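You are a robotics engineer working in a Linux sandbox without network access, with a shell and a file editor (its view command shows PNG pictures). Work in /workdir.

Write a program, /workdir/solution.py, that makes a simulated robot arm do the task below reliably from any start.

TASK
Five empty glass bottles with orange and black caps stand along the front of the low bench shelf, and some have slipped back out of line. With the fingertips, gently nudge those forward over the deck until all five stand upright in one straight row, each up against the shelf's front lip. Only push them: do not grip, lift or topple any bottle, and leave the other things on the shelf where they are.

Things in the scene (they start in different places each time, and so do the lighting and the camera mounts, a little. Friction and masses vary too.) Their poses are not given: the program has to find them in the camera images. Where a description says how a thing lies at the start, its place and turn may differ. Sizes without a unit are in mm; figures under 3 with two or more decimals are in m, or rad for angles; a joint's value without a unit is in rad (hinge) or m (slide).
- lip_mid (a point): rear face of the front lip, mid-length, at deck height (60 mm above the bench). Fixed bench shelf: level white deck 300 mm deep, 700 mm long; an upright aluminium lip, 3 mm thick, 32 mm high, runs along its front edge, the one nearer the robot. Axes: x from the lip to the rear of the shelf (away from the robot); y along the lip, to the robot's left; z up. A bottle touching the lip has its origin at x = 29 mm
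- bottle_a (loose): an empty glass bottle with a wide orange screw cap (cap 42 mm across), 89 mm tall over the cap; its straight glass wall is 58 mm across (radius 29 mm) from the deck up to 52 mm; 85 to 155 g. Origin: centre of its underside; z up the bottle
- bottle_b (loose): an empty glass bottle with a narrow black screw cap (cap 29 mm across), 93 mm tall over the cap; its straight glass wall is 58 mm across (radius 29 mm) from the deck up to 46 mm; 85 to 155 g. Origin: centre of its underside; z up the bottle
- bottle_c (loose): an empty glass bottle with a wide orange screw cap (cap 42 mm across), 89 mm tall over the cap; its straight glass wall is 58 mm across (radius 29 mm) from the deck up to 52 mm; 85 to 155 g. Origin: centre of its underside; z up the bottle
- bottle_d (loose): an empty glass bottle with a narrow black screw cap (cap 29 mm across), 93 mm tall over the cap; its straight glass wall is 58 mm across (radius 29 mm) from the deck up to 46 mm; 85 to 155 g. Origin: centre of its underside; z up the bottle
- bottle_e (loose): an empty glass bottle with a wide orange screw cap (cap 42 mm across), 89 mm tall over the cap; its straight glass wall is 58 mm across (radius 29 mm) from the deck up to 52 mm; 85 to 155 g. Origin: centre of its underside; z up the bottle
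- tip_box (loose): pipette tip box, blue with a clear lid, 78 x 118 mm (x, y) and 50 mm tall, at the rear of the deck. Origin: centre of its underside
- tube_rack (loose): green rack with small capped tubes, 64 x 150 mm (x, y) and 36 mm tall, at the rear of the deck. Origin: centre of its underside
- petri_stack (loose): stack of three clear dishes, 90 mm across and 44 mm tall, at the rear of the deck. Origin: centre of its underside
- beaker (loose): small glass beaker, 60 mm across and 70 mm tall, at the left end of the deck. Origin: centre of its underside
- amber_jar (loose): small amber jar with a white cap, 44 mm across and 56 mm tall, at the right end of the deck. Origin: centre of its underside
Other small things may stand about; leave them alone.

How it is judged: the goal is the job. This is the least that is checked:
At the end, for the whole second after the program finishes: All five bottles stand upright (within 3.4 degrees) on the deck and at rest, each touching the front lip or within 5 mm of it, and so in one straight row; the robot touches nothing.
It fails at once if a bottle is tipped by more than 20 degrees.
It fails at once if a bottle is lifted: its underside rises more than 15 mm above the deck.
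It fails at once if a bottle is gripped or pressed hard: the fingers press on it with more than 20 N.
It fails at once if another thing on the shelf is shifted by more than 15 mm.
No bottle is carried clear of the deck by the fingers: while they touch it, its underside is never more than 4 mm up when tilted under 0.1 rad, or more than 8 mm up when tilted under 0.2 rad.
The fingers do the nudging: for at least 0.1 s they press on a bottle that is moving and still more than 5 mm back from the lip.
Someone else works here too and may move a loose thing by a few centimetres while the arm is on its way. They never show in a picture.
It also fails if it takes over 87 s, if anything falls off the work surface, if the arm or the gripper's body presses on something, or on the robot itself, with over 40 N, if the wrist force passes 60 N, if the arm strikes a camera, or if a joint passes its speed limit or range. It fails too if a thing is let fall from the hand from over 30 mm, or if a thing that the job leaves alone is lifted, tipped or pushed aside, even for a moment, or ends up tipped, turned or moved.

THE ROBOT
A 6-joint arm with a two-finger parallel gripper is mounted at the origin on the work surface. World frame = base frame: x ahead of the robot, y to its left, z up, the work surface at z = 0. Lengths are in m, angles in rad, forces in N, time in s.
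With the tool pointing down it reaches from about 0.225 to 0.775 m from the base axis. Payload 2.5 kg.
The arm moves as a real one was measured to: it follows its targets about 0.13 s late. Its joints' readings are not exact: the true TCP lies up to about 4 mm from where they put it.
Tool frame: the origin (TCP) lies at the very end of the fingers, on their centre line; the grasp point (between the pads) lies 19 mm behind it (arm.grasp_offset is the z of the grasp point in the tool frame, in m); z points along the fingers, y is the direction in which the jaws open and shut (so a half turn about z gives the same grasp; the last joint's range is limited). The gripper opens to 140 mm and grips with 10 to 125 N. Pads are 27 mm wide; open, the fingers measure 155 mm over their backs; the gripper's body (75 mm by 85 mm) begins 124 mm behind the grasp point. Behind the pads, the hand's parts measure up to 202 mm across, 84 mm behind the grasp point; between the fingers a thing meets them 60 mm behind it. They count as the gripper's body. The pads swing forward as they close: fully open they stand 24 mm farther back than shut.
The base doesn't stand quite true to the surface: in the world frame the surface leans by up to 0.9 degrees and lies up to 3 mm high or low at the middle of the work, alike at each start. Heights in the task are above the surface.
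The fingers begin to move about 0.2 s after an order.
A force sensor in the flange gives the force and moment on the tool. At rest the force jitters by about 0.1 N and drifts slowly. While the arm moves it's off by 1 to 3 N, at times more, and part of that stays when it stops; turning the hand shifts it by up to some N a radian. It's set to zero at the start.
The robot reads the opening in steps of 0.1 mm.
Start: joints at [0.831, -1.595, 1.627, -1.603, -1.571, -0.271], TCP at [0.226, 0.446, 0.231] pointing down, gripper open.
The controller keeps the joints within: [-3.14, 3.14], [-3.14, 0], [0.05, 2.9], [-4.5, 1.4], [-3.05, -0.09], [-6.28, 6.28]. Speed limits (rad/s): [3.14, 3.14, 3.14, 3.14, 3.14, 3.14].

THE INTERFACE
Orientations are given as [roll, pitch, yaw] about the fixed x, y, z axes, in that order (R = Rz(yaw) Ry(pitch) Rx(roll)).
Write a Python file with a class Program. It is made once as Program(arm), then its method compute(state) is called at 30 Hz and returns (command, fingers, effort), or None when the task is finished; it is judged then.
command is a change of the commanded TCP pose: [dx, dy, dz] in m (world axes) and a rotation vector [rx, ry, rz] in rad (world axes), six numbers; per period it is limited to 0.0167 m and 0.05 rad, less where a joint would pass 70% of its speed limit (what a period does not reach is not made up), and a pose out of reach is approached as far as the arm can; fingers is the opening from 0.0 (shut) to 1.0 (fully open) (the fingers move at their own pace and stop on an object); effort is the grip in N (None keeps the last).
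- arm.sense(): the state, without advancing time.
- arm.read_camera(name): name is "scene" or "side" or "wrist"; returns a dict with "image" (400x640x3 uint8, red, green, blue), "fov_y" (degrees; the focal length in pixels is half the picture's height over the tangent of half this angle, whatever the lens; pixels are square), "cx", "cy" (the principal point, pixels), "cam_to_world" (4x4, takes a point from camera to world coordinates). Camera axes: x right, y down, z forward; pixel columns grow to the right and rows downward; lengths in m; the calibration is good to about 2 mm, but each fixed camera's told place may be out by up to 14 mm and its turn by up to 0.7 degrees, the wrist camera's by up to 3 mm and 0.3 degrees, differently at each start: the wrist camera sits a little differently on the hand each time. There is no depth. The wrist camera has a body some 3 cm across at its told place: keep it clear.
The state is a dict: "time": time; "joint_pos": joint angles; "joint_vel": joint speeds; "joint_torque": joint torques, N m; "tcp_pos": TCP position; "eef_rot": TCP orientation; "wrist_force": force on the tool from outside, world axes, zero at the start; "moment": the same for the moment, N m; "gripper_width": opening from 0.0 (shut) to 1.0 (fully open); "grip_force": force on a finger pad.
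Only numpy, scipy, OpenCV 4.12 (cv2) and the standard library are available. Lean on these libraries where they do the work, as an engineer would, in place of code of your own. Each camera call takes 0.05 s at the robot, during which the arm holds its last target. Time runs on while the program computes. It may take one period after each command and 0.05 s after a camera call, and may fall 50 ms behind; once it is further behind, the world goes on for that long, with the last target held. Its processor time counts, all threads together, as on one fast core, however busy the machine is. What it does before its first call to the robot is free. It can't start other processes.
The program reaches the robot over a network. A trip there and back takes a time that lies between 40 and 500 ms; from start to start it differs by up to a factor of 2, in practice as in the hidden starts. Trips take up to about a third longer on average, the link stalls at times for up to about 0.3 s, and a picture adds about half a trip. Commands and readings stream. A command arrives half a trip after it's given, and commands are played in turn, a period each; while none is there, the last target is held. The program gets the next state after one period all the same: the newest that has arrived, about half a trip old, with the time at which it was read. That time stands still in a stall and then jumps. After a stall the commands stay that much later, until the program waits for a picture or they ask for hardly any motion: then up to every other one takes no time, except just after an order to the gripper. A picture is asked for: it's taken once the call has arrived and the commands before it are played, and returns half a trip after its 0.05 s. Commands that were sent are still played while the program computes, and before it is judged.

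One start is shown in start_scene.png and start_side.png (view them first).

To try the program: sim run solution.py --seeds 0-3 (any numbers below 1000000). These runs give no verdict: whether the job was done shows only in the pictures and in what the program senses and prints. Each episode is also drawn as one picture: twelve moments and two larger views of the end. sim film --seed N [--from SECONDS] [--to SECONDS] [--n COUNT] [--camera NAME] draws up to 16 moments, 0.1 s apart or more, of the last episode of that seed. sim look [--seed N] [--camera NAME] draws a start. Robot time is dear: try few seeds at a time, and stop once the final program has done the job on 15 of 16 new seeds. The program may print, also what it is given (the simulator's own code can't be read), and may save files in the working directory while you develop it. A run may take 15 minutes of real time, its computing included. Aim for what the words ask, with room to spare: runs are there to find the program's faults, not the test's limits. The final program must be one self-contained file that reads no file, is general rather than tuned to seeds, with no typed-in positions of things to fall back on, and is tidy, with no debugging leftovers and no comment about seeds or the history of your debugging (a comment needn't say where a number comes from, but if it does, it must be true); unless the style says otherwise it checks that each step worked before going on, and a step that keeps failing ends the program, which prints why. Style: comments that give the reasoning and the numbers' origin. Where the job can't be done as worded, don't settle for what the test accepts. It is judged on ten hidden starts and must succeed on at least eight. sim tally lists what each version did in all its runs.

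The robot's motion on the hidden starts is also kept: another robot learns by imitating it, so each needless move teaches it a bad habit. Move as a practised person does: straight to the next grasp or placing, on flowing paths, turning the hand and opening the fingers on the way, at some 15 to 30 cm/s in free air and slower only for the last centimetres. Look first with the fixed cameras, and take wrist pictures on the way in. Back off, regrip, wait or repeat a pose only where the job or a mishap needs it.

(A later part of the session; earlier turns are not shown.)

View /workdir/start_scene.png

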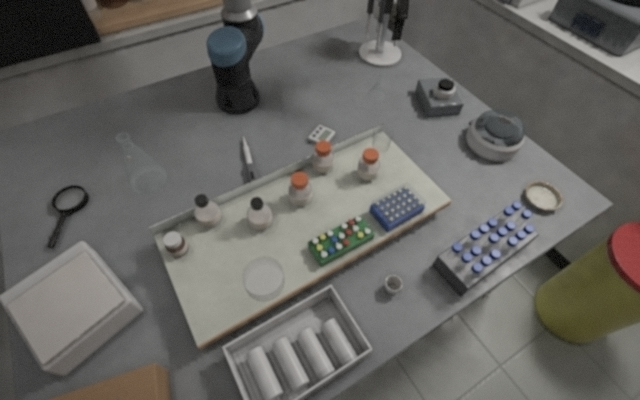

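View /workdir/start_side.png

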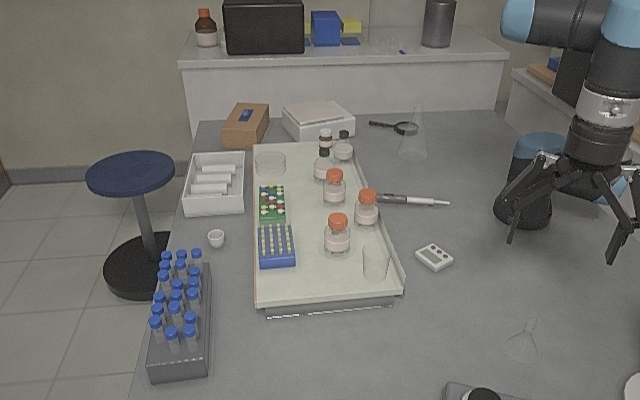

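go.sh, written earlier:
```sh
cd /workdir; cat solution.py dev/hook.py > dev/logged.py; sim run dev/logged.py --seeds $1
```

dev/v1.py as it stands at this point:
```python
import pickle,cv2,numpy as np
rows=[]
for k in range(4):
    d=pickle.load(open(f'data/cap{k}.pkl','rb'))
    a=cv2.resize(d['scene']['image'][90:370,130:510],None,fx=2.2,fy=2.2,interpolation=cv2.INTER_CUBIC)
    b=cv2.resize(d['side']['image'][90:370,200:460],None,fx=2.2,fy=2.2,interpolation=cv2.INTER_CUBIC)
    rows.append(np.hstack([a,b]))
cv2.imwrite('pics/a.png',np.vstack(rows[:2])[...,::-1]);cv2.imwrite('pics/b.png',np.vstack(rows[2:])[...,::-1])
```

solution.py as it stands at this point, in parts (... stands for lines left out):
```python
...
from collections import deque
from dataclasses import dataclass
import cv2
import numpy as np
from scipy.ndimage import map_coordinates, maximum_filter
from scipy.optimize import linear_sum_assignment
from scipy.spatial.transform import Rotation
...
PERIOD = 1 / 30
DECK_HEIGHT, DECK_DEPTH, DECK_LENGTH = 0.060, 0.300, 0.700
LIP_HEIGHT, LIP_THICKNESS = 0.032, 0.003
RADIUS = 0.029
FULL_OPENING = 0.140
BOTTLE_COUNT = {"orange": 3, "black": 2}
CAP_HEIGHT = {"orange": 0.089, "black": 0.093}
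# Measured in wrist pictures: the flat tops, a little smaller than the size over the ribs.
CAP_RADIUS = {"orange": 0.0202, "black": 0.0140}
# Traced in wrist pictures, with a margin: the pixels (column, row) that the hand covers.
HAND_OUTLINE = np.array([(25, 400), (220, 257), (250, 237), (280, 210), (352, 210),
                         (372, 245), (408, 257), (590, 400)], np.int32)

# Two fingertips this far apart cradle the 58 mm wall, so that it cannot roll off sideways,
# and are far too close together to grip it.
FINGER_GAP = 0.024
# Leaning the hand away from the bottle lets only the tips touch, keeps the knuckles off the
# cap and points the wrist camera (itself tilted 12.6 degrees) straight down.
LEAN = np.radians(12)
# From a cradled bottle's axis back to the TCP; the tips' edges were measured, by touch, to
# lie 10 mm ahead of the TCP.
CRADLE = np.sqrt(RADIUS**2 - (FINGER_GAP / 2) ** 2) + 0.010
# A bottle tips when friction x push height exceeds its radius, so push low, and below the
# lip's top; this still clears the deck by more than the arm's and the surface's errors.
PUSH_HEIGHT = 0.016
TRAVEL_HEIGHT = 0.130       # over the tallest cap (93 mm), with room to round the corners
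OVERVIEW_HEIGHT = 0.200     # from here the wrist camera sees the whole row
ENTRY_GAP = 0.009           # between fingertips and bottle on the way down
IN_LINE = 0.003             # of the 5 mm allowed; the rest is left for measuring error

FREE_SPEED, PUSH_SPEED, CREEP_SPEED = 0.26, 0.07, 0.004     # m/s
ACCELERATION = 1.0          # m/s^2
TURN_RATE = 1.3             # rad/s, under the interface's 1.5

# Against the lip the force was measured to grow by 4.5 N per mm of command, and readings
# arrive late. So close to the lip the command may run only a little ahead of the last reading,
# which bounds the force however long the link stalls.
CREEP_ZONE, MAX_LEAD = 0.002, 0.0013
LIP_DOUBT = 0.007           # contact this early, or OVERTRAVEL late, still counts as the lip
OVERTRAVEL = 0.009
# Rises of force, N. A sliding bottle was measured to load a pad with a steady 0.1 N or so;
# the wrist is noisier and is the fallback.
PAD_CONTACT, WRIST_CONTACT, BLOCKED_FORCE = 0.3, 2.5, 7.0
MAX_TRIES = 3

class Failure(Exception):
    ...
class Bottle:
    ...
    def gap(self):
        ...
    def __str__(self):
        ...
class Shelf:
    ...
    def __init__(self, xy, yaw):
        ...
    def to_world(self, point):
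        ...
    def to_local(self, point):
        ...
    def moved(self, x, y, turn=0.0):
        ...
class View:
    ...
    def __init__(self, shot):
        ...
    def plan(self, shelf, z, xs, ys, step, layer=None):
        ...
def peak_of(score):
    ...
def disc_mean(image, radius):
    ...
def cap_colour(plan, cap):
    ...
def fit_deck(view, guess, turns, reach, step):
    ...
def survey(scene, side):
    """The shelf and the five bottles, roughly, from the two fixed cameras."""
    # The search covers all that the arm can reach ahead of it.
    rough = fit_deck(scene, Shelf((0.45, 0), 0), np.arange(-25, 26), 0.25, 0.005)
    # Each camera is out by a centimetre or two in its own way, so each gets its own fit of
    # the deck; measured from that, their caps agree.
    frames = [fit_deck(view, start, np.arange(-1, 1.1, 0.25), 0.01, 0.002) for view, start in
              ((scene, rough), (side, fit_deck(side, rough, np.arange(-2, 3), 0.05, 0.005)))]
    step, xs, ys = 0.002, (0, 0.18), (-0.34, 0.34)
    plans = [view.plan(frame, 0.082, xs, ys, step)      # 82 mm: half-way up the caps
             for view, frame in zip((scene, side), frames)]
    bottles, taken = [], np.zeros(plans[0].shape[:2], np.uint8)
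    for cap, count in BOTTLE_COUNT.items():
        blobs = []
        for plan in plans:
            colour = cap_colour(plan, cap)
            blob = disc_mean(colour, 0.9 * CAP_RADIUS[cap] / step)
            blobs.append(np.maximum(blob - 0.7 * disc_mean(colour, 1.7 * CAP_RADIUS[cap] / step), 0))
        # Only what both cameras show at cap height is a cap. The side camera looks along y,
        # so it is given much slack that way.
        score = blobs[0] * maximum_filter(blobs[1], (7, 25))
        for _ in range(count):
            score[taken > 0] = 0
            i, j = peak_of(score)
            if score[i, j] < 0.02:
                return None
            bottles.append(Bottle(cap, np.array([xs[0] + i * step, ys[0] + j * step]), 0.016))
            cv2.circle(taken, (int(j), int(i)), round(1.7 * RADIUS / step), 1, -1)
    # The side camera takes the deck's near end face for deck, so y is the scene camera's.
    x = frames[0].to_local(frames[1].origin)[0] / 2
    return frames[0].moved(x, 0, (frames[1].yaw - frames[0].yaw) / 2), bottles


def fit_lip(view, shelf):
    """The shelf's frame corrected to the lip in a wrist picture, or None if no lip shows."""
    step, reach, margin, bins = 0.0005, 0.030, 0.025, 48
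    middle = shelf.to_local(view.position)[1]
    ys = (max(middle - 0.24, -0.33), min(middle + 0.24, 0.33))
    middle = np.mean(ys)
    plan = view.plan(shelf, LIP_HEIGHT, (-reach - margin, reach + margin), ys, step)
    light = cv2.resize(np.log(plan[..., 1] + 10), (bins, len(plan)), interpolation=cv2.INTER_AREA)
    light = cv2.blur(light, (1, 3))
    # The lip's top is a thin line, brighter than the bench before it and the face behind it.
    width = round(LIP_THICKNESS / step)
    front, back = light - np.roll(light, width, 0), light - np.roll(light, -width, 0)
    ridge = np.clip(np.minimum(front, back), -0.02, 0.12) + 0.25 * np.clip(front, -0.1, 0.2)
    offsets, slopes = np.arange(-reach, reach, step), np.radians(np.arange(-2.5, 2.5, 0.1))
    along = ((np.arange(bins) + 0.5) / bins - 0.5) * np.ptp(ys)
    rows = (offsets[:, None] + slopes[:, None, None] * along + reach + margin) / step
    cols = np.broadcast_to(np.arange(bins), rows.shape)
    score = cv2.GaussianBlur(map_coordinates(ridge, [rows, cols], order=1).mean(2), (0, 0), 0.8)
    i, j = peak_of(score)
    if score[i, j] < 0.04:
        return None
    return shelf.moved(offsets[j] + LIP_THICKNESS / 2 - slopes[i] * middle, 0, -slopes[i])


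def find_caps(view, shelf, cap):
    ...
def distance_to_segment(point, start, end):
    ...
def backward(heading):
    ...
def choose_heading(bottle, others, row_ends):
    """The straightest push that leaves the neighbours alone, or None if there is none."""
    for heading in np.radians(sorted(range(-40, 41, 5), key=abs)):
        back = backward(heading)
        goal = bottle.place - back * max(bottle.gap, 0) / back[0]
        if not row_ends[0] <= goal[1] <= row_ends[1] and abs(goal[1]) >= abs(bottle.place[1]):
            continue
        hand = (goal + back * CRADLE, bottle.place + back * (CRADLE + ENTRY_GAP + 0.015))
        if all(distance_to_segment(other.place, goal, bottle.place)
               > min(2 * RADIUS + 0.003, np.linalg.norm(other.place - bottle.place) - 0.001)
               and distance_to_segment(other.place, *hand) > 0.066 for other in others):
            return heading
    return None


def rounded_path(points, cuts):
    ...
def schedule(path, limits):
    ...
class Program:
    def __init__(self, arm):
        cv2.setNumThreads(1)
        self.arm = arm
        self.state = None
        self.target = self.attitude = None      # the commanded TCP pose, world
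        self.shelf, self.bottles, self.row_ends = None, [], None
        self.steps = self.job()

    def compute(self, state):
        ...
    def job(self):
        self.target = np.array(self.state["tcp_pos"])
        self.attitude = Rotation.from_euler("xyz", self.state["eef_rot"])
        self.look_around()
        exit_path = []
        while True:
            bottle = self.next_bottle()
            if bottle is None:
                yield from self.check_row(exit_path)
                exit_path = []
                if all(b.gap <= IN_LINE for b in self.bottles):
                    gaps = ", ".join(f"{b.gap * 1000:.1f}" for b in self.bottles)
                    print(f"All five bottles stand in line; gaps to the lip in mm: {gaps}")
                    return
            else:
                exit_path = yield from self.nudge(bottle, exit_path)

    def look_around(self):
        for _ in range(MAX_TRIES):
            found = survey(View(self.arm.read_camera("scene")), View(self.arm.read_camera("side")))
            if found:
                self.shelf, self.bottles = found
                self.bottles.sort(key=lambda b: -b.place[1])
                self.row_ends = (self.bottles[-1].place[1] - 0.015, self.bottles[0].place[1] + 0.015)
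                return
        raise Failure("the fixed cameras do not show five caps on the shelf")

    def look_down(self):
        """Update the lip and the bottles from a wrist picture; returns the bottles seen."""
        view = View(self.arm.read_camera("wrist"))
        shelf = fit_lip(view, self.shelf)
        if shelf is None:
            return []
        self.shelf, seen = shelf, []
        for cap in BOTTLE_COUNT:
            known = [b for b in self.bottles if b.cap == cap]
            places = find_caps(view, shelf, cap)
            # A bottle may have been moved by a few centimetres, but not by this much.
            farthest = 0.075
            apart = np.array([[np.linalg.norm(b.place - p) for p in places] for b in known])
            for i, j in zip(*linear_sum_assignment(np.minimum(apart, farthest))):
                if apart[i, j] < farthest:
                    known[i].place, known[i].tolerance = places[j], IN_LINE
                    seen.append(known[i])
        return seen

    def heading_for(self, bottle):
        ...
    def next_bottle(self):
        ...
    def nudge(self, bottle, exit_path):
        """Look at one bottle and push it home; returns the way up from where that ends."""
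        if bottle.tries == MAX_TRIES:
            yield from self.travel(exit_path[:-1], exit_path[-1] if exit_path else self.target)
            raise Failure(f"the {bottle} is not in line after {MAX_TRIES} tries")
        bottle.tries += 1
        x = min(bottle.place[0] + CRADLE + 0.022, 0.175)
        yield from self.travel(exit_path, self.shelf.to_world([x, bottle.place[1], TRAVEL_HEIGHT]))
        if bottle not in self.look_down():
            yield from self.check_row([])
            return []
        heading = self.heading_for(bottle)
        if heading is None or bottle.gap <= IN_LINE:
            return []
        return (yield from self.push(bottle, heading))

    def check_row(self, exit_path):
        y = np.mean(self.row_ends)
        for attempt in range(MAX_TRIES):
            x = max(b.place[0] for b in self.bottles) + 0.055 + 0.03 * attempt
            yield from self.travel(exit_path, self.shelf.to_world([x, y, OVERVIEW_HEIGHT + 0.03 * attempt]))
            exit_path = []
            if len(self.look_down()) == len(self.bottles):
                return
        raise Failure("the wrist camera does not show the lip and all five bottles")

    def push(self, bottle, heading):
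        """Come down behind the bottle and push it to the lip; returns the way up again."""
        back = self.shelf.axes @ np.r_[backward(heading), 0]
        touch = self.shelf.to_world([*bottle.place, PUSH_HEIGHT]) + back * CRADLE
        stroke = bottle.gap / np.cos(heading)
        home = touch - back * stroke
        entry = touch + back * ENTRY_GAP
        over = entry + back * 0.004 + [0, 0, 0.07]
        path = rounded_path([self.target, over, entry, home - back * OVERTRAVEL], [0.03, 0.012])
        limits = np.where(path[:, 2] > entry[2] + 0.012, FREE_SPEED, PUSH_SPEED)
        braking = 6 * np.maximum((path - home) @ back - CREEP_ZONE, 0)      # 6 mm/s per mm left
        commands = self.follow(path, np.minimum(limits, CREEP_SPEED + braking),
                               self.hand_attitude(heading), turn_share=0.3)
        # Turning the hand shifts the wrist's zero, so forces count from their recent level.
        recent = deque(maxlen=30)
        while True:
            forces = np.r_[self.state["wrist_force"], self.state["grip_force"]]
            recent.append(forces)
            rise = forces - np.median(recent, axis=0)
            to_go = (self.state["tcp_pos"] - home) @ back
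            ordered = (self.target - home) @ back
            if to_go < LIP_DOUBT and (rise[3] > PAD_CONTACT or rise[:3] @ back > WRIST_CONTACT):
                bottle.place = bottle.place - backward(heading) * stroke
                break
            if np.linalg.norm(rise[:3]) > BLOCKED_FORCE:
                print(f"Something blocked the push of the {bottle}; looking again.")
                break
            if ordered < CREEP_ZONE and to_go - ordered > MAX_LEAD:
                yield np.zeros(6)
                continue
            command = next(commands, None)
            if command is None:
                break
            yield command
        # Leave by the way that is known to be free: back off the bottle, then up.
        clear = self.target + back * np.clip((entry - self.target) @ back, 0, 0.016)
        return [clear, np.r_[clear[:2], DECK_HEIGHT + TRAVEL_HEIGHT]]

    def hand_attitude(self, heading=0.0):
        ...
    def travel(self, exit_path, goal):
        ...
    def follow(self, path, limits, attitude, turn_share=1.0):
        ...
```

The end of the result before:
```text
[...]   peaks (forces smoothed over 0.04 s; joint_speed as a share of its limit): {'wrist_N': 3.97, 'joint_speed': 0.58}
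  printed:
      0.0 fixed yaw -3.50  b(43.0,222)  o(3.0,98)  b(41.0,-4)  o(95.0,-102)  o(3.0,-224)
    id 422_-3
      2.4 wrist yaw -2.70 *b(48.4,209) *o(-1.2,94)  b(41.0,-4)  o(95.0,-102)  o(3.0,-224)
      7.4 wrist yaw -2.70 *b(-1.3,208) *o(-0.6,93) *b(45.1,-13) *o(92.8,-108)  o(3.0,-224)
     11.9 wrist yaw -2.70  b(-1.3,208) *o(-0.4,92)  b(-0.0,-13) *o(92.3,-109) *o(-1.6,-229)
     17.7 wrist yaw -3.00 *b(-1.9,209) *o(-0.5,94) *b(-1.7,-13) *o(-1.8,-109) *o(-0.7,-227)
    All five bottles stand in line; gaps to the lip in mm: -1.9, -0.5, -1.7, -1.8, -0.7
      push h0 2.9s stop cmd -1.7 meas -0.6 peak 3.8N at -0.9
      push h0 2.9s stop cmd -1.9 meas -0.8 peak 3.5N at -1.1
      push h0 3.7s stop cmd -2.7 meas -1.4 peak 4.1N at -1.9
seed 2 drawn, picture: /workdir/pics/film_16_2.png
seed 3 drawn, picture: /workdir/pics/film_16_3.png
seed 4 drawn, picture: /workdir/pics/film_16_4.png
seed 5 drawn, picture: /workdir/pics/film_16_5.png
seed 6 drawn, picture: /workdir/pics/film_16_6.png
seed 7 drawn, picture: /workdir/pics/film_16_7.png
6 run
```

```bash
cd /workdir; cat > dev/v6.py <<'E'
import pickle,glob,sys;sys.path.insert(0,'.')
from solution import *
T=[]
for f in sorted(glob.glob('data/run_*')):
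    shots=pickle.load(open(f,'rb'))[0]
    for n,c,st,sh,B in shots:
        if n!='wrist':continue
        v=View(c);s=fit_lip(v,Shelf(*sh))
        for p in find_caps(v,s,'black'):
            im=v.plan(s,.093,(p[0]-.035,p[0]+.035),(p[1]-.035,p[1]+.035),.0004).astype('u1')
            cv2.circle(im,(87,87),35,(255,0,0),1);cv2.putText(im,'%.1f %.0f'%(p[0]*1e3-29,p[1]*1e3),(2,14),0,.5,(255,255,0));T.append(im)
while len(T)%10:T.append(T[0]*0)
cv2.imwrite('pics/a.png',np.vstack([np.hstack(T[i:i+10]) for i in range(0,len(T),10)])[...,::-1])
E
python3 dev/v6.py
```

View /workdir/pics/a.png

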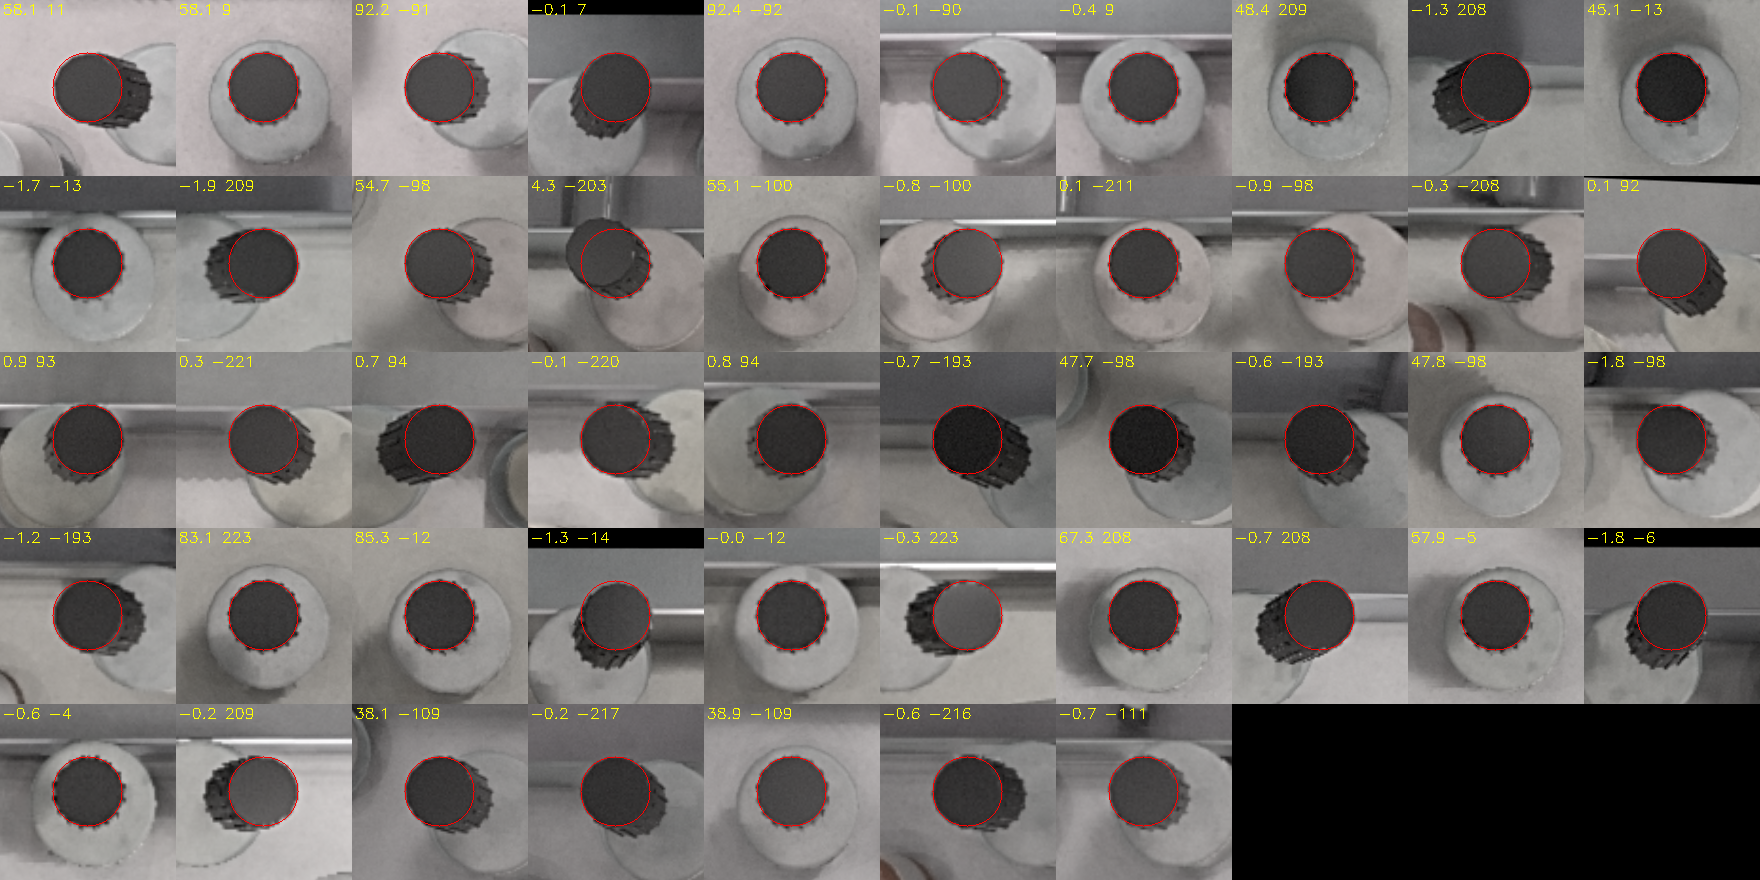

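```bash
cd /workdir; python3 - <<'E'
s=open('solution.py').read()
def rep(a,b):
    global s
    assert s.count(a)==1,a
    s=s.replace(a,b)
rep('''                    known[i].place, known[i].tolerance = places[j], IN_LINE
''','''                    slant = abs(places[j][0] - camera[0]) / (camera[2] - CAP_HEIGHT[cap])
                    known[i].place, known[i].tolerance = places[j], IN_LINE + SKIRT * slant
''')
rep("        self.shelf, seen = shelf, []\n","        self.shelf, camera, seen = shelf, shelf.to_local(view.position), []\n")
rep("IN_LINE = 0.003  ","IN_LINE = 0.0025 ")
rep("# Traced in wrist","SKIRT = 0.016       # about a cap's depth: seen at a slant, its lower rim can pass for the top\n# Traced in wrist")
rep("if all(b.gap <= IN_LINE for b in self.bottles):","if self.next_bottle() is None:")
rep('''        x = min(bottle.place[0] + CRADLE + 0.022, 0.175)
        yield from self.travel(exit_path, self.shelf.to_world([x, bottle.place[1], TRAVEL_HEIGHT]))
''','''        # Far enough back that the fingers do not hide the cap, high enough to see the lip.
        x = bottle.place[0] + CRADLE + 0.022
        z = TRAVEL_HEIGHT + 2 * max(x - 0.180, 0)
        yield from self.travel(exit_path, self.shelf.to_world([x, bottle.place[1], z]))
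''')
rep("+ 0.055 + 0.03 * attempt","+ 0.045 + 0.03 * attempt")
rep("(self.bottles[-1].place[1] - 0.015, self.bottles[0].place[1] + 0.015)","(self.bottles[-1].place[1] - 0.020, self.bottles[0].place[1] + 0.020)")
rep("+ back * CRADLE\n        stroke","+ back * (CRADLE + self.touch_error)\n        stroke")
rep("@ back - CREEP_ZONE, 0)","@ back - self.creep_zone, 0)")
rep("ordered < CREEP_ZONE and","ordered < self.creep_zone and")
rep('''                bottle.place = bottle.place - backward(heading) * stroke
''','''                bottle.place = bottle.place - backward(heading) * stroke
                # Most of the surprise is the camera's seat on the hand, which stays as it is.
                self.touch_error = np.clip(self.touch_error + 0.7 * to_go, -0.004, 0.004)
                self.creep_zone = CREEP_ZONE
''')
rep("        self.steps = self.job()\n","        self.touch_error, self.creep_zone = 0.0, FIRST_CREEP_ZONE\n        self.steps = self.job()\n")
rep("CREEP_ZONE, MAX_LEAD = 0.002, 0.0013\n","MAX_LEAD = 0.0013\n# The zone is wider until a first touch has shown how far out the wrist camera is.\nFIRST_CREEP_ZONE, CREEP_ZONE = 0.004, 0.002\n")
rep("LIP_DOUBT = 0.007 ","LIP_DOUBT = 0.009 ")
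rep("lie 10 mm ahead","lie 10.5 mm ahead");rep("** 2) + 0.010","** 2) + 0.0105")
open('solution.py','w').write(s)
h=open('dev/hook.py').read()
h=h.replace("            _pk.dump","            s.arm.read_camera('scene');s.arm.read_camera('side')\n            _pk.dump")
open('dev/hook.py','w').write(h)
E
cat > dev/diff.py <<'E'
import pickle,glob,sys,os;sys.path.insert(0,'.')
from solution import *
T=[]
for f in sorted(glob.glob('data/run_*'),key=os.path.getmtime)[-int(sys.argv[1]):]:
    shots=pickle.load(open(f,'rb'))[0];sh=Shelf(*shots[-1][3]);r=[]
    for a in ((0,-2),(1,-1)):
        p=[View(shots[k][1]).plan(sh,0,(-.04,.31),(-.4,.4),.0017).mean(2) for k in a]
        p=[np.clip(q/np.percentile(q,80)*210,0,255) for q in p]
        r.append(np.dstack([p[1],p[1],p[0]]).astype('u1'))
    im=np.hstack(r);cv2.putText(im,f[9:-4],(2,14),0,.5,(0,255,255));T.append(im)
if len(T)%2:T.append(T[0]*0)
cv2.imwrite('pics/a.png',np.vstack([np.hstack(T[i:i+2]) for i in range(0,len(T),2)]))
E
bash dev/go.sh 8-15 | grep -v drawn; python3 dev/diff.py 8
```

View /workdir/pics/a.png

```text
seed 8: ran (20.3 s, 0.41 s of it while the program computed)
  peaks (forces smoothed over 0.04 s; joint_speed as a share of its limit): {'wrist_N': 4.24, 'joint_speed': 0.56}
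  printed:
      0.0 fixed yaw 4.00  o(85.0,202)  b(-5.0,106)  o(41.0,-10)  b(41.0,-100)  o(-1.0,-218)
    id 416_120
      2.5 wrist yaw 4.50 *o(86.3,218) *b(-1.1,116) *o(42.2,3)  b(41.0,-100)  o(-1.0,-218)
      8.4 wrist yaw 4.40 *o(-0.8,217) *b(-0.2,116) *o(41.5,3) *b(47.0,-92)  o(-1.0,-218)
     13.3 wrist yaw 4.30  o(-0.8,217) *b(-0.7,116) *o(-1.8,1) *b(46.7,-91) *o(0.6,-208)
     17.9 wrist yaw 4.30 *o(-0.8,218) *b(0.1,117) *o(-0.6,2) *b(-0.2,-90) *o(-0.1,-207)
    All five bottles stand in line; gaps to the lip in mm: -0.8, 0.1, -0.6, -0.2, -0.1
      push h0 3.6s stop cmd -0.4 meas 0.9 peak 4.0N at 0.4
      push h0 3.2s stop cmd -1.5 meas -0.3 peak 3.0N at -0.7
      push h0 3.0s stop cmd -1.9 meas -0.7 peak 4.4N at -1.1
seed 9: ran (19.07 s, 0.41 s of it while the program computed)
  peaks (forces smoothed over 0.04 s; joint_speed as a share of its limit): {'wrist_N': 4.03, 'joint_speed': 0.58}
  printed:
      0.0 fixed yaw 4.12  b(77.0,216)  o(5.0,94)  o(35.0,2)  o(53.0,-106)  b(3.0,-206)
    id 445_-23
      2.5 wrist yaw 4.62 *b(76.8,214) *o(-0.9,97)  o(35.0,2)  o(53.0,-106)  b(3.0,-206)
      8.0 wrist yaw 4.42 *b(0.1,216) *o(-0.0,97) *o(30.6,3) *o(50.0,-105)  b(3.0,-206)
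     12.2 wrist yaw 4.42  b(0.1,216) *o(-0.1,97) *o(-0.7,4) *o(50.3,-106) *b(4.7,-202)
     16.8 wrist yaw 4.42 *b(0.4,219) *o(-1.1,97) *o(0.1,5) *o(-0.9,-103) *b(0.3,-207)
    All five bottles stand in line; gaps to the lip in mm: 0.4, -1.1, 0.1, -0.9, 0.3
      push h0 3.3s stop cmd 0.1 meas 1.3 peak 3.8N at 0.8
      push h0 2.4s stop cmd 0.2 meas 1.4 peak 3.7N at 1.0
      push h0 2.9s stop cmd -0.4 meas 0.8 peak 4.3N at 0.4
seed 10: ran (20.67 s, 0.42 s of it while the program computed)
  peaks (forces smoothed over 0.04 s; joint_speed as a share of its limit): {'wrist_N': 4.53, 'joint_speed': 0.54}
  printed:
      0.0 fixed yaw -4.88  b(63.0,194)  o(5.0,110)  o(67.0,2)  o(39.0,-102)  b(1.0,-204)
    id 443_37
      2.6 wrist yaw -3.88 *b(63.9,184) *o(-0.2,103) *o(66.3,-7)  o(39.0,-102)  b(1.0,-204)
      8.6 wrist yaw -3.88 *b(-0.3,180) *o(0.1,102) *o(66.5,-9) *o(38.9,-113)  b(1.0,-204)
     13.8 wrist yaw -3.98  b(-0.3,180) *o(0.3,101) *o(-0.5,-12) *o(39.1,-113) *b(0.1,-213)
     18.3 wrist yaw -3.98 *b(0.1,181) *o(-0.6,102) *o(-0.9,-10) *o(-1.7,-114) *b(-0.6,-212)
    All five bottles stand in line; gaps to the lip in mm: 0.1, -0.6, -0.9, -1.7, -0.6
      push h0 3.8s stop cmd -1.7 meas -0.4 peak 4.8N at -0.8
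      push h0 3.4s stop cmd -2.7 meas -1.4 peak 4.3N at -1.8
      push h0 2.6s stop cmd -2.1 meas -0.8 peak 3.5N at -1.3
seed 11: ran (21.19 s, 0.42 s of it while the program computed)
  peaks (forces smoothed over 0.04 s; joint_speed as a share of its limit): {'wrist_N': 4.22, 'joint_speed': 0.56}
  printed:
      0.0 fixed yaw -6.00  b(37.0,220)  o(3.0,100)  o(75.0,-12)  o(75.0,-108)  b(-1.0,-218)
    id 446_98
      2.4 wrist yaw -5.60 *b(40.1,235) *o(0.2,122)  o(75.0,-12)  o(75.0,-108)  b(-1.0,-218)
      8.4 wrist yaw -5.80  b(-0.0,235) *o(0.3,121) *o(72.5,6) *o(73.3,-92) *b(6.6,-191)
     13.6 wrist yaw -5.80  b(-0.0,235) *o(0.6,120) *o(-1.3,5) *o(72.4,-92)  b(6.6,-191)
     18.8 wrist yaw -6.00 *b(-0.9,238) *o(0.8,123) *o(-0.1,8) *o(-0.2,-89) *b(0.9,-201)
    All five bottles stand in line; gaps to the lip in mm: -0.9, 0.8, -0.1, -0.2, 0.9
      push h0 3.6s stop cmd -2.8 meas -1.5 peak 4.0N at -1.9
      push h0 3.5s stop cmd -3.6 meas -2.3 peak 4.1N at -2.7
      push h0 3.4s stop cmd -4.1 meas -2.8 peak 4.8N at -3.3
seed 12: ran (19.41 s, 0.44 s of it while the program computed)
  peaks (forces smoothed over 0.04 s; joint_speed as a share of its limit): {'wrist_N': 4.27, 'joint_speed': 0.58}
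  printed:
      0.0 fixed yaw -4.25  o(51.0,196)  b(-1.0,110)  o(37.0,-10)  o(59.0,-94)  b(-3.0,-196)
    id 417_98
      2.5 wrist yaw -3.55 *o(53.2,204) *b(-0.2,116)  o(37.0,-10)  o(59.0,-94)  b(-3.0,-196)
      7.5 wrist yaw -3.85 *o(-0.3,204) *b(-0.1,117) *o(36.8,-6) *o(60.0,-92) *b(0.6,-196)
     12.2 wrist yaw -3.75  o(-0.3,204) *b(0.5,117) *o(-0.8,-7) *o(59.9,-92) *b(-0.1,-196)
     17.0 wrist yaw -3.85 *o(-0.2,205) *b(0.3,117) *o(-0.3,-7) *o(-1.3,-93) *b(0.2,-196)
    All five bottles stand in line; gaps to the lip in mm: -0.2, 0.3, -0.3, -1.3, 0.2
      push h0 2.6s stop cmd 1.8 meas 3.1 peak 4.2N at 2.6
      push h0 3.0s stop cmd 0.0 meas 1.3 peak 3.8N at 0.8
      push h0 3.0s stop cmd 0.4 meas 1.7 peak 3.9N at 1.2
seed 13: ran (19.02 s, 0.42 s of it while the program computed)
  peaks (forces smoothed over 0.04 s; joint_speed as a share of its limit): {'wrist_N': 4.07, 'joint_speed': 0.55}
  printed:
      0.0 fixed yaw -3.00  o(37.0,216)  b(-1.0,114)  o(33.0,-4)  o(59.0,-118)  b(-3.0,-204)
    id 445_145
      2.4 wrist yaw -2.70 *o(34.9,223) *b(0.3,119)  o(33.0,-4)  o(59.0,-118)  b(-3.0,-204)
      7.3 wrist yaw -2.60  o(-0.0,223) *b(-0.3,121) *o(34.9,-1) *o(63.4,-115)  b(-3.0,-204)
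     11.9 wrist yaw -2.60  o(-0.0,223)  b(-0.3,121) *o(-1.0,1) *o(63.5,-115) *b(-0.1,-201)
     16.7 wrist yaw -2.70 *o(-0.9,227) *b(-0.2,121) *o(-0.6,1) *o(-0.1,-112) *b(0.1,-200)
    All five bottles stand in line; gaps to the lip in mm: -0.9, -0.2, -0.6, -0.1, 0.1
      push h0 2.7s stop cmd 0.4 meas 1.6 peak 4.3N at 1.2
      push h0 2.7s stop cmd -0.4 meas 0.8 peak 3.7N at 0.4
      push h0 3.0s stop cmd 0.5 meas 1.7 peak 3.4N at 1.3
seed 14: ran (20.35 s, 0.38 s of it while the program computed)
  peaks (forces smoothed over 0.04 s; joint_speed as a share of its limit): {'wrist_N': 3.96, 'joint_speed': 0.59}
  printed:
      0.0 fixed yaw 5.50  o(69.0,212)  o(-1.0,106)  b(67.0,6)  b(39.0,-102)  o(1.0,-200)
    id 447_-17
      2.5 wrist yaw 5.30 *o(69.9,203) *o(-1.2,99)  b(67.0,6)  b(39.0,-102)  o(1.0,-200)
      8.7 wrist yaw 5.50 *o(-2.7,202) *o(-1.8,98) *b(70.6,-2) *b(43.2,-109)  o(1.0,-200)
     13.5 wrist yaw 5.50  o(-2.7,202) *o(-1.5,97) *b(-2.1,-2) *b(43.3,-109) *o(-1.3,-207)
     18.1 wrist yaw 5.50 *o(-1.6,202) *o(-0.5,98) *b(-1.3,-1) *b(-1.6,-108) *o(-1.1,-206)
    All five bottles stand in line; gaps to the lip in mm: -1.6, -0.5, -1.3, -1.6, -1.1
      push h0 4.1s stop cmd -3.4 meas -2.2 peak 3.5N at -2.6
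      push h0 3.1s stop cmd -2.6 meas -1.5 peak 3.6N at -1.9
      push h0 2.9s stop cmd -3.3 meas -2.1 peak 4.4N at -2.6
seed 15: ran (22.26 s, 0.43 s of it while the program computed)
  peaks (forces smoothed over 0.04 s; joint_speed as a share of its limit): {'wrist_N': 4.6, 'joint_speed': 0.53}
  printed:
      0.0 fixed yaw -6.25  o(63.0,198)  o(7.0,110)  b(63.0,10)  b(51.0,-114)  o(5.0,-200)
    id 428_-22
      2.8 wrist yaw -5.05 *o(67.0,194) *o(-1.2,113) *b(64.6,6)  b(51.0,-114)  o(5.0,-200)
      9.2 wrist yaw -5.35 *o(-0.5,189) *o(-0.2,113) *b(65.2,7) *b(53.5,-118)  o(5.0,-200)
     14.5 wrist yaw -5.45  o(-0.5,189)  o(-0.2,113) *b(-1.2,2) *b(54.2,-118) *o(-1.1,-203)
     19.8 wrist yaw -5.85 *o(-1.8,192) *o(-0.8,116) *b(-1.5,5) *b(-0.7,-115) *o(-0.1,-201)
    All five bottles stand in line; gaps to the lip in mm: -1.8, -0.8, -1.5, -0.7, -0.1
      push h0 4.2s stop cmd -1.8 meas -0.7 peak 4.0N at -1.1
      push h0 3.4s stop cmd -2.1 meas -0.8 peak 4.6N at -1.3
      push h0 3.4s stop cmd -3.2 meas -1.9 peak 4.8N at -2.4
8 run
```

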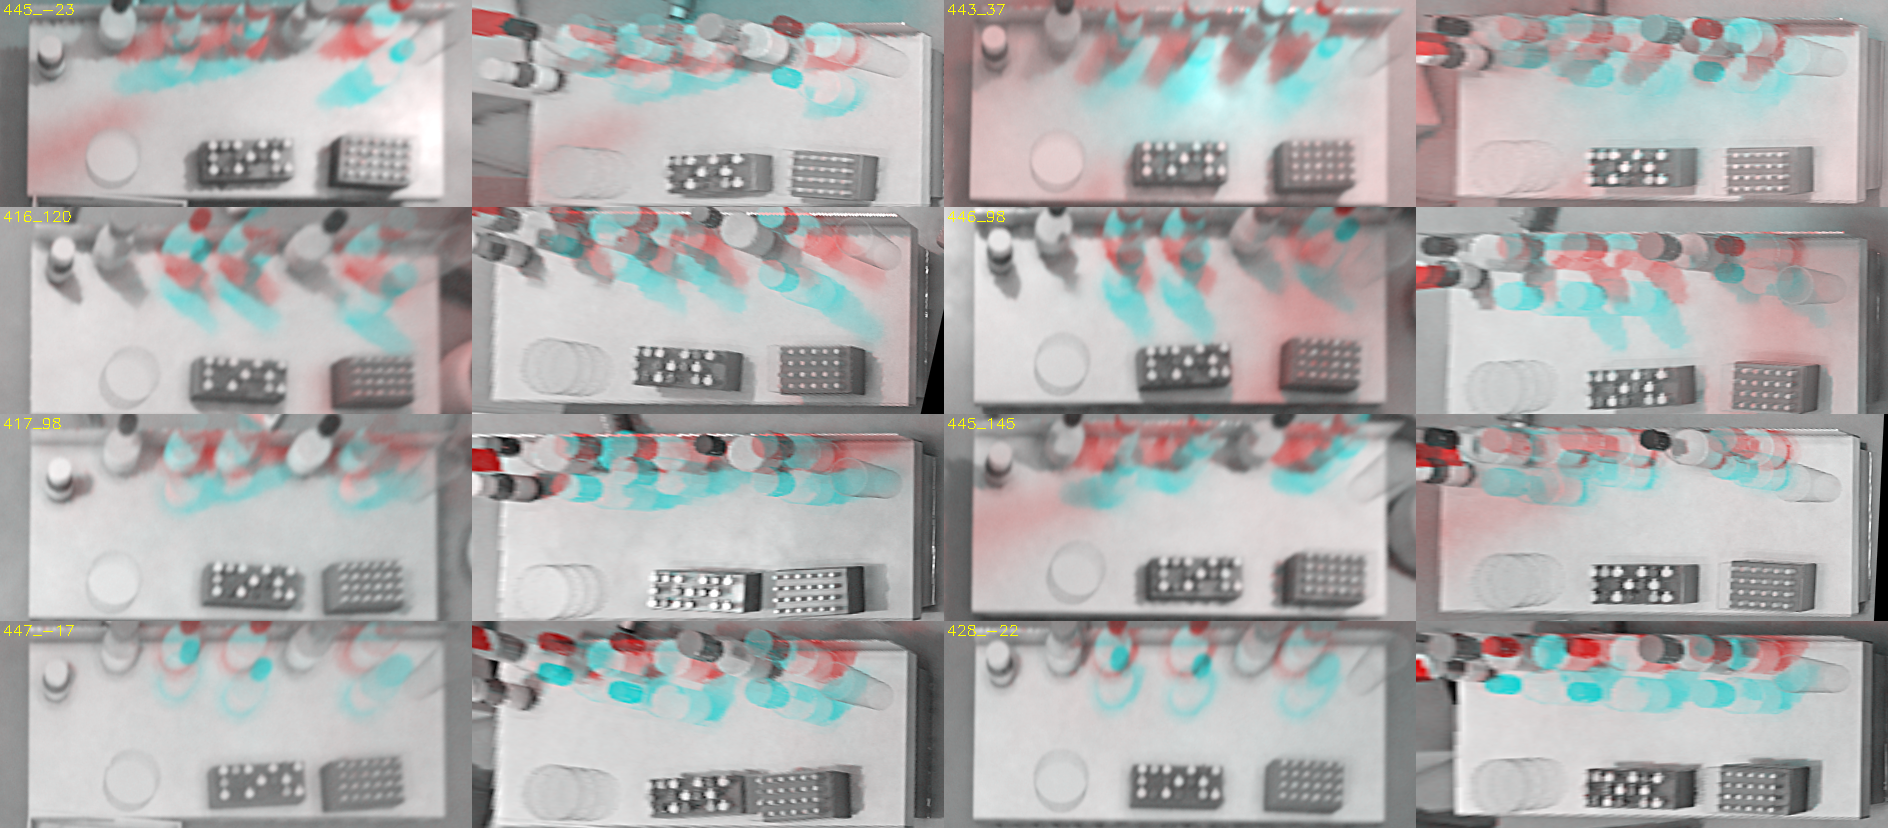

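```bash
cd /workdir; cat > dev/marg.py <<'E'
import pickle,glob,sys,os,re
s=open('solution.py').read()
s=s.replace("            cv2.circle(taken, (int(j), int(i)), round(1.7 * RADIUS / step), 1, -1)\n","            cv2.circle(taken, (int(j), int(i)), round(1.7 * RADIUS / step), 1, -1);L.append('%s %.2f(%.2f)'%(cap[0],score[i,j],blobs[0][i,j]))\n        L.append('next %.3f |'%score[taken==0].max())\n")
s=s.replace("    if score[i, j] < 0.04:","    t=score.copy();t[:,max(j-8,0):j+9]=0;L.append('%.2f/%.2f'%(score[i,j],t.max()))\n    if score[i, j] < 0.04:")
s=s.replace("            fine = [","            Q.append((cap,rim[i,j],disc_mean(cap_colour(plan, cap) * clear, radius)[i,j],xs[0]+i*step,ys[0]+j*step,shelf.to_local(view.position)))\n            fine = [")
L=[];Q=[];exec(s)
T={'orange':[],'black':[]};F=[]
for f in sorted(glob.glob('data/run_*')):
    shots=pickle.load(open(f,'rb'))[0];L.clear()
    survey(View(shots[0][1]),View(shots[1][1]))
    lanes=shots[-1][4]
    for n,c,st,sh,B in shots:
        if n=='wrist':
            v=View(c);sh=fit_lip(v,Shelf(*sh));Q.clear()
            for k in T: find_caps(v,sh,k)
            for k,r,co,x,y,cam in Q:
                if abs(y-cam[1])>.76*(cam[2]-.09):continue
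                if any(c==k and abs(p[1]-y)<.025 and x<.135 for c,p in lanes):T[k].append((r,co))
                else:F.append((k,round(float(r),2),round(float(co),2),round(x,3),round(y,3)))
    print(f[9:-4],' '.join(L))
for k in T:print(k,len(T[k]),np.sort(np.array(T[k]),0)[:6].T.round(2))
print(F)
E
python3 dev/marg.py; cat > dev/sp.py <<'E'
import pickle,sys,numpy as np,cv2
shots,log,pushes=pickle.load(open(sys.argv[1],'rb'))
t=np.array([l[0]['time'] for l in log]);P=np.array([l[0]['tcp_pos'] for l in log]);t,k=np.unique(t,return_index=True);P=P[k]
im=np.full((800,1600,3),255,'u1')
v=np.linalg.norm(P[2:]-P[:-2],axis=1)/(t[2:]-t[:-2])
for a in range(4):cv2.line(im,(0,350-a*100),(1600,350-a*100),(200,200,200))
for a in range(22):cv2.line(im,(a*75,0),(a*75,350),(220,220,220))
cv2.polylines(im,[np.c_[t[1:-1]*75,350-v*1000].astype('i4')],False,(0,0,255),1,cv2.LINE_AA)
cv2.polylines(im,[np.c_[P[:,0]*1500-300,850-P[:,2]*1500].astype('i4')],False,(255,0,0),1,cv2.LINE_AA)
cv2.polylines(im,[np.c_[1400-P[:,1]*1500,850-P[:,2]*1500].astype('i4')],False,(0,120,0),1,cv2.LINE_AA)
cv2.imwrite('pics/a.png',im)
E
python3 dev/sp.py data/run_443_37.pkl
```

View /workdir/pics/a.png

```text
416_105 o 0.30(0.54) o 0.30(0.54) o 0.28(0.53) next 0.029 | b 0.29(0.51) b 0.19(0.38) next 0.029 | 0.14/0.02 0.09/0.01 0.10/0.02 0.13/0.01
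416_120 o 0.29(0.59) o 0.28(0.58) o 0.26(0.56) next 0.003 | b 0.33(0.59) b 0.28(0.54) next 0.083 | 0.14/0.03 0.13/0.03 0.10/0.02 0.14/0.03
417_98 o 0.32(0.55) o 0.31(0.56) o 0.31(0.56) next 0.004 | b 0.37(0.61) b 0.31(0.48) next 0.074 | 0.13/0.03 0.09/0.03 0.09/0.02 0.13/0.03
422_-3 o 0.31(0.59) o 0.28(0.54) o 0.26(0.57) next 0.010 | b 0.30(0.57) b 0.20(0.38) next 0.063 | 0.12/0.03 0.10/0.02 0.09/0.02 0.12/0.03
427_64 o 0.31(0.56) o 0.30(0.55) o 0.30(0.55) next 0.019 | b 0.36(0.61) b 0.31(0.54) next 0.118 | 0.14/0.04 0.13/0.03 0.12/0.02 0.14/0.03 0.15/0.03
428_-22 o 0.33(0.57) o 0.31(0.55) o 0.31(0.57) next 0.002 | b 0.41(0.66) b 0.40(0.67) next 0.066 | 0.08/0.02 0.08/0.02 0.09/0.02 0.09/0.02
428_-24 o 0.32(0.57) o 0.26(0.49) o 0.20(0.40) next 0.016 | b 0.30(0.53) b 0.17(0.31) next 0.060 | 0.13/0.03 0.12/0.03 0.10/0.02 0.12/0.02
428_17 o 0.31(0.56) o 0.31(0.55) o 0.31(0.56) next 0.014 | b 0.39(0.65) b 0.33(0.57) next 0.142 | 0.10/0.03 0.10/0.03 0.08/0.02 0.10/0.02
431_-24 o 0.31(0.58) o 0.29(0.57) o 0.27(0.48) next 0.011 | b 0.31(0.50) b 0.13(0.22) next 0.046 | 0.14/0.03 0.13/0.05 0.12/0.02 0.14/0.02
431_108 o 0.32(0.59) o 0.30(0.54) o 0.28(0.56) next 0.011 | b 0.40(0.65) b 0.37(0.59) next 0.094 | 0.07/0.03 0.10/0.02 0.08/0.02 0.14/0.03
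436_28 o 0.31(0.55) o 0.25(0.45) o 0.24(0.43) next 0.008 | b 0.33(0.55) b 0.25(0.41) next 0.054 | 0.13/0.03 0.12/0.02 0.10/0.01 0.13/0.02
443_37 o 0.27(0.52) o 0.24(0.46) o 0.22(0.40) next 0.011 | b 0.23(0.46) b 0.16(0.36) next 0.020 | 0.13/0.03 0.11/0.02 0.10/0.01 0.14/0.03
445_-23 o 0.30(0.57) o 0.28(0.55) o 0.28(0.53) next 0.023 | b 0.30(0.55) b 0.20(0.42) next 0.070 | 0.09/0.03 0.13/0.02 0.11/0.02 0.15/0.03
445_145 o 0.33(0.60) o 0.32(0.58) o 0.32(0.56) next 0.009 | b 0.37(0.62) b 0.37(0.62) next 0.057 | 0.12/0.02 0.12/0.02 0.10/0.03 0.14/0.03
446_98 o 0.31(0.57) o 0.31(0.56) o 0.28(0.52) next 0.010 | b 0.28(0.59) b 0.23(0.51) next 0.060 | 0.14/0.02 0.11/0.02 0.09/0.01 0.12/0.03
447_-17 o 0.32(0.56) o 0.29(0.52) o 0.27(0.56) next 0.016 | b 0.32(0.52) b 0.32(0.53) next 0.044 | 0.09/0.03 0.08/0.03 0.07/0.02 0.10/0.03
orange 150 [[0.37 0.37 0.38 0.39 0.39 0.39]
 [0.53 0.57 0.59 0.8  0.81 0.81]]
black 94 [[0.39 0.39 0.41 0.42 0.42 0.42]
 [0.04 0.04 0.1  0.27 0.37 0.38]]
[]
```

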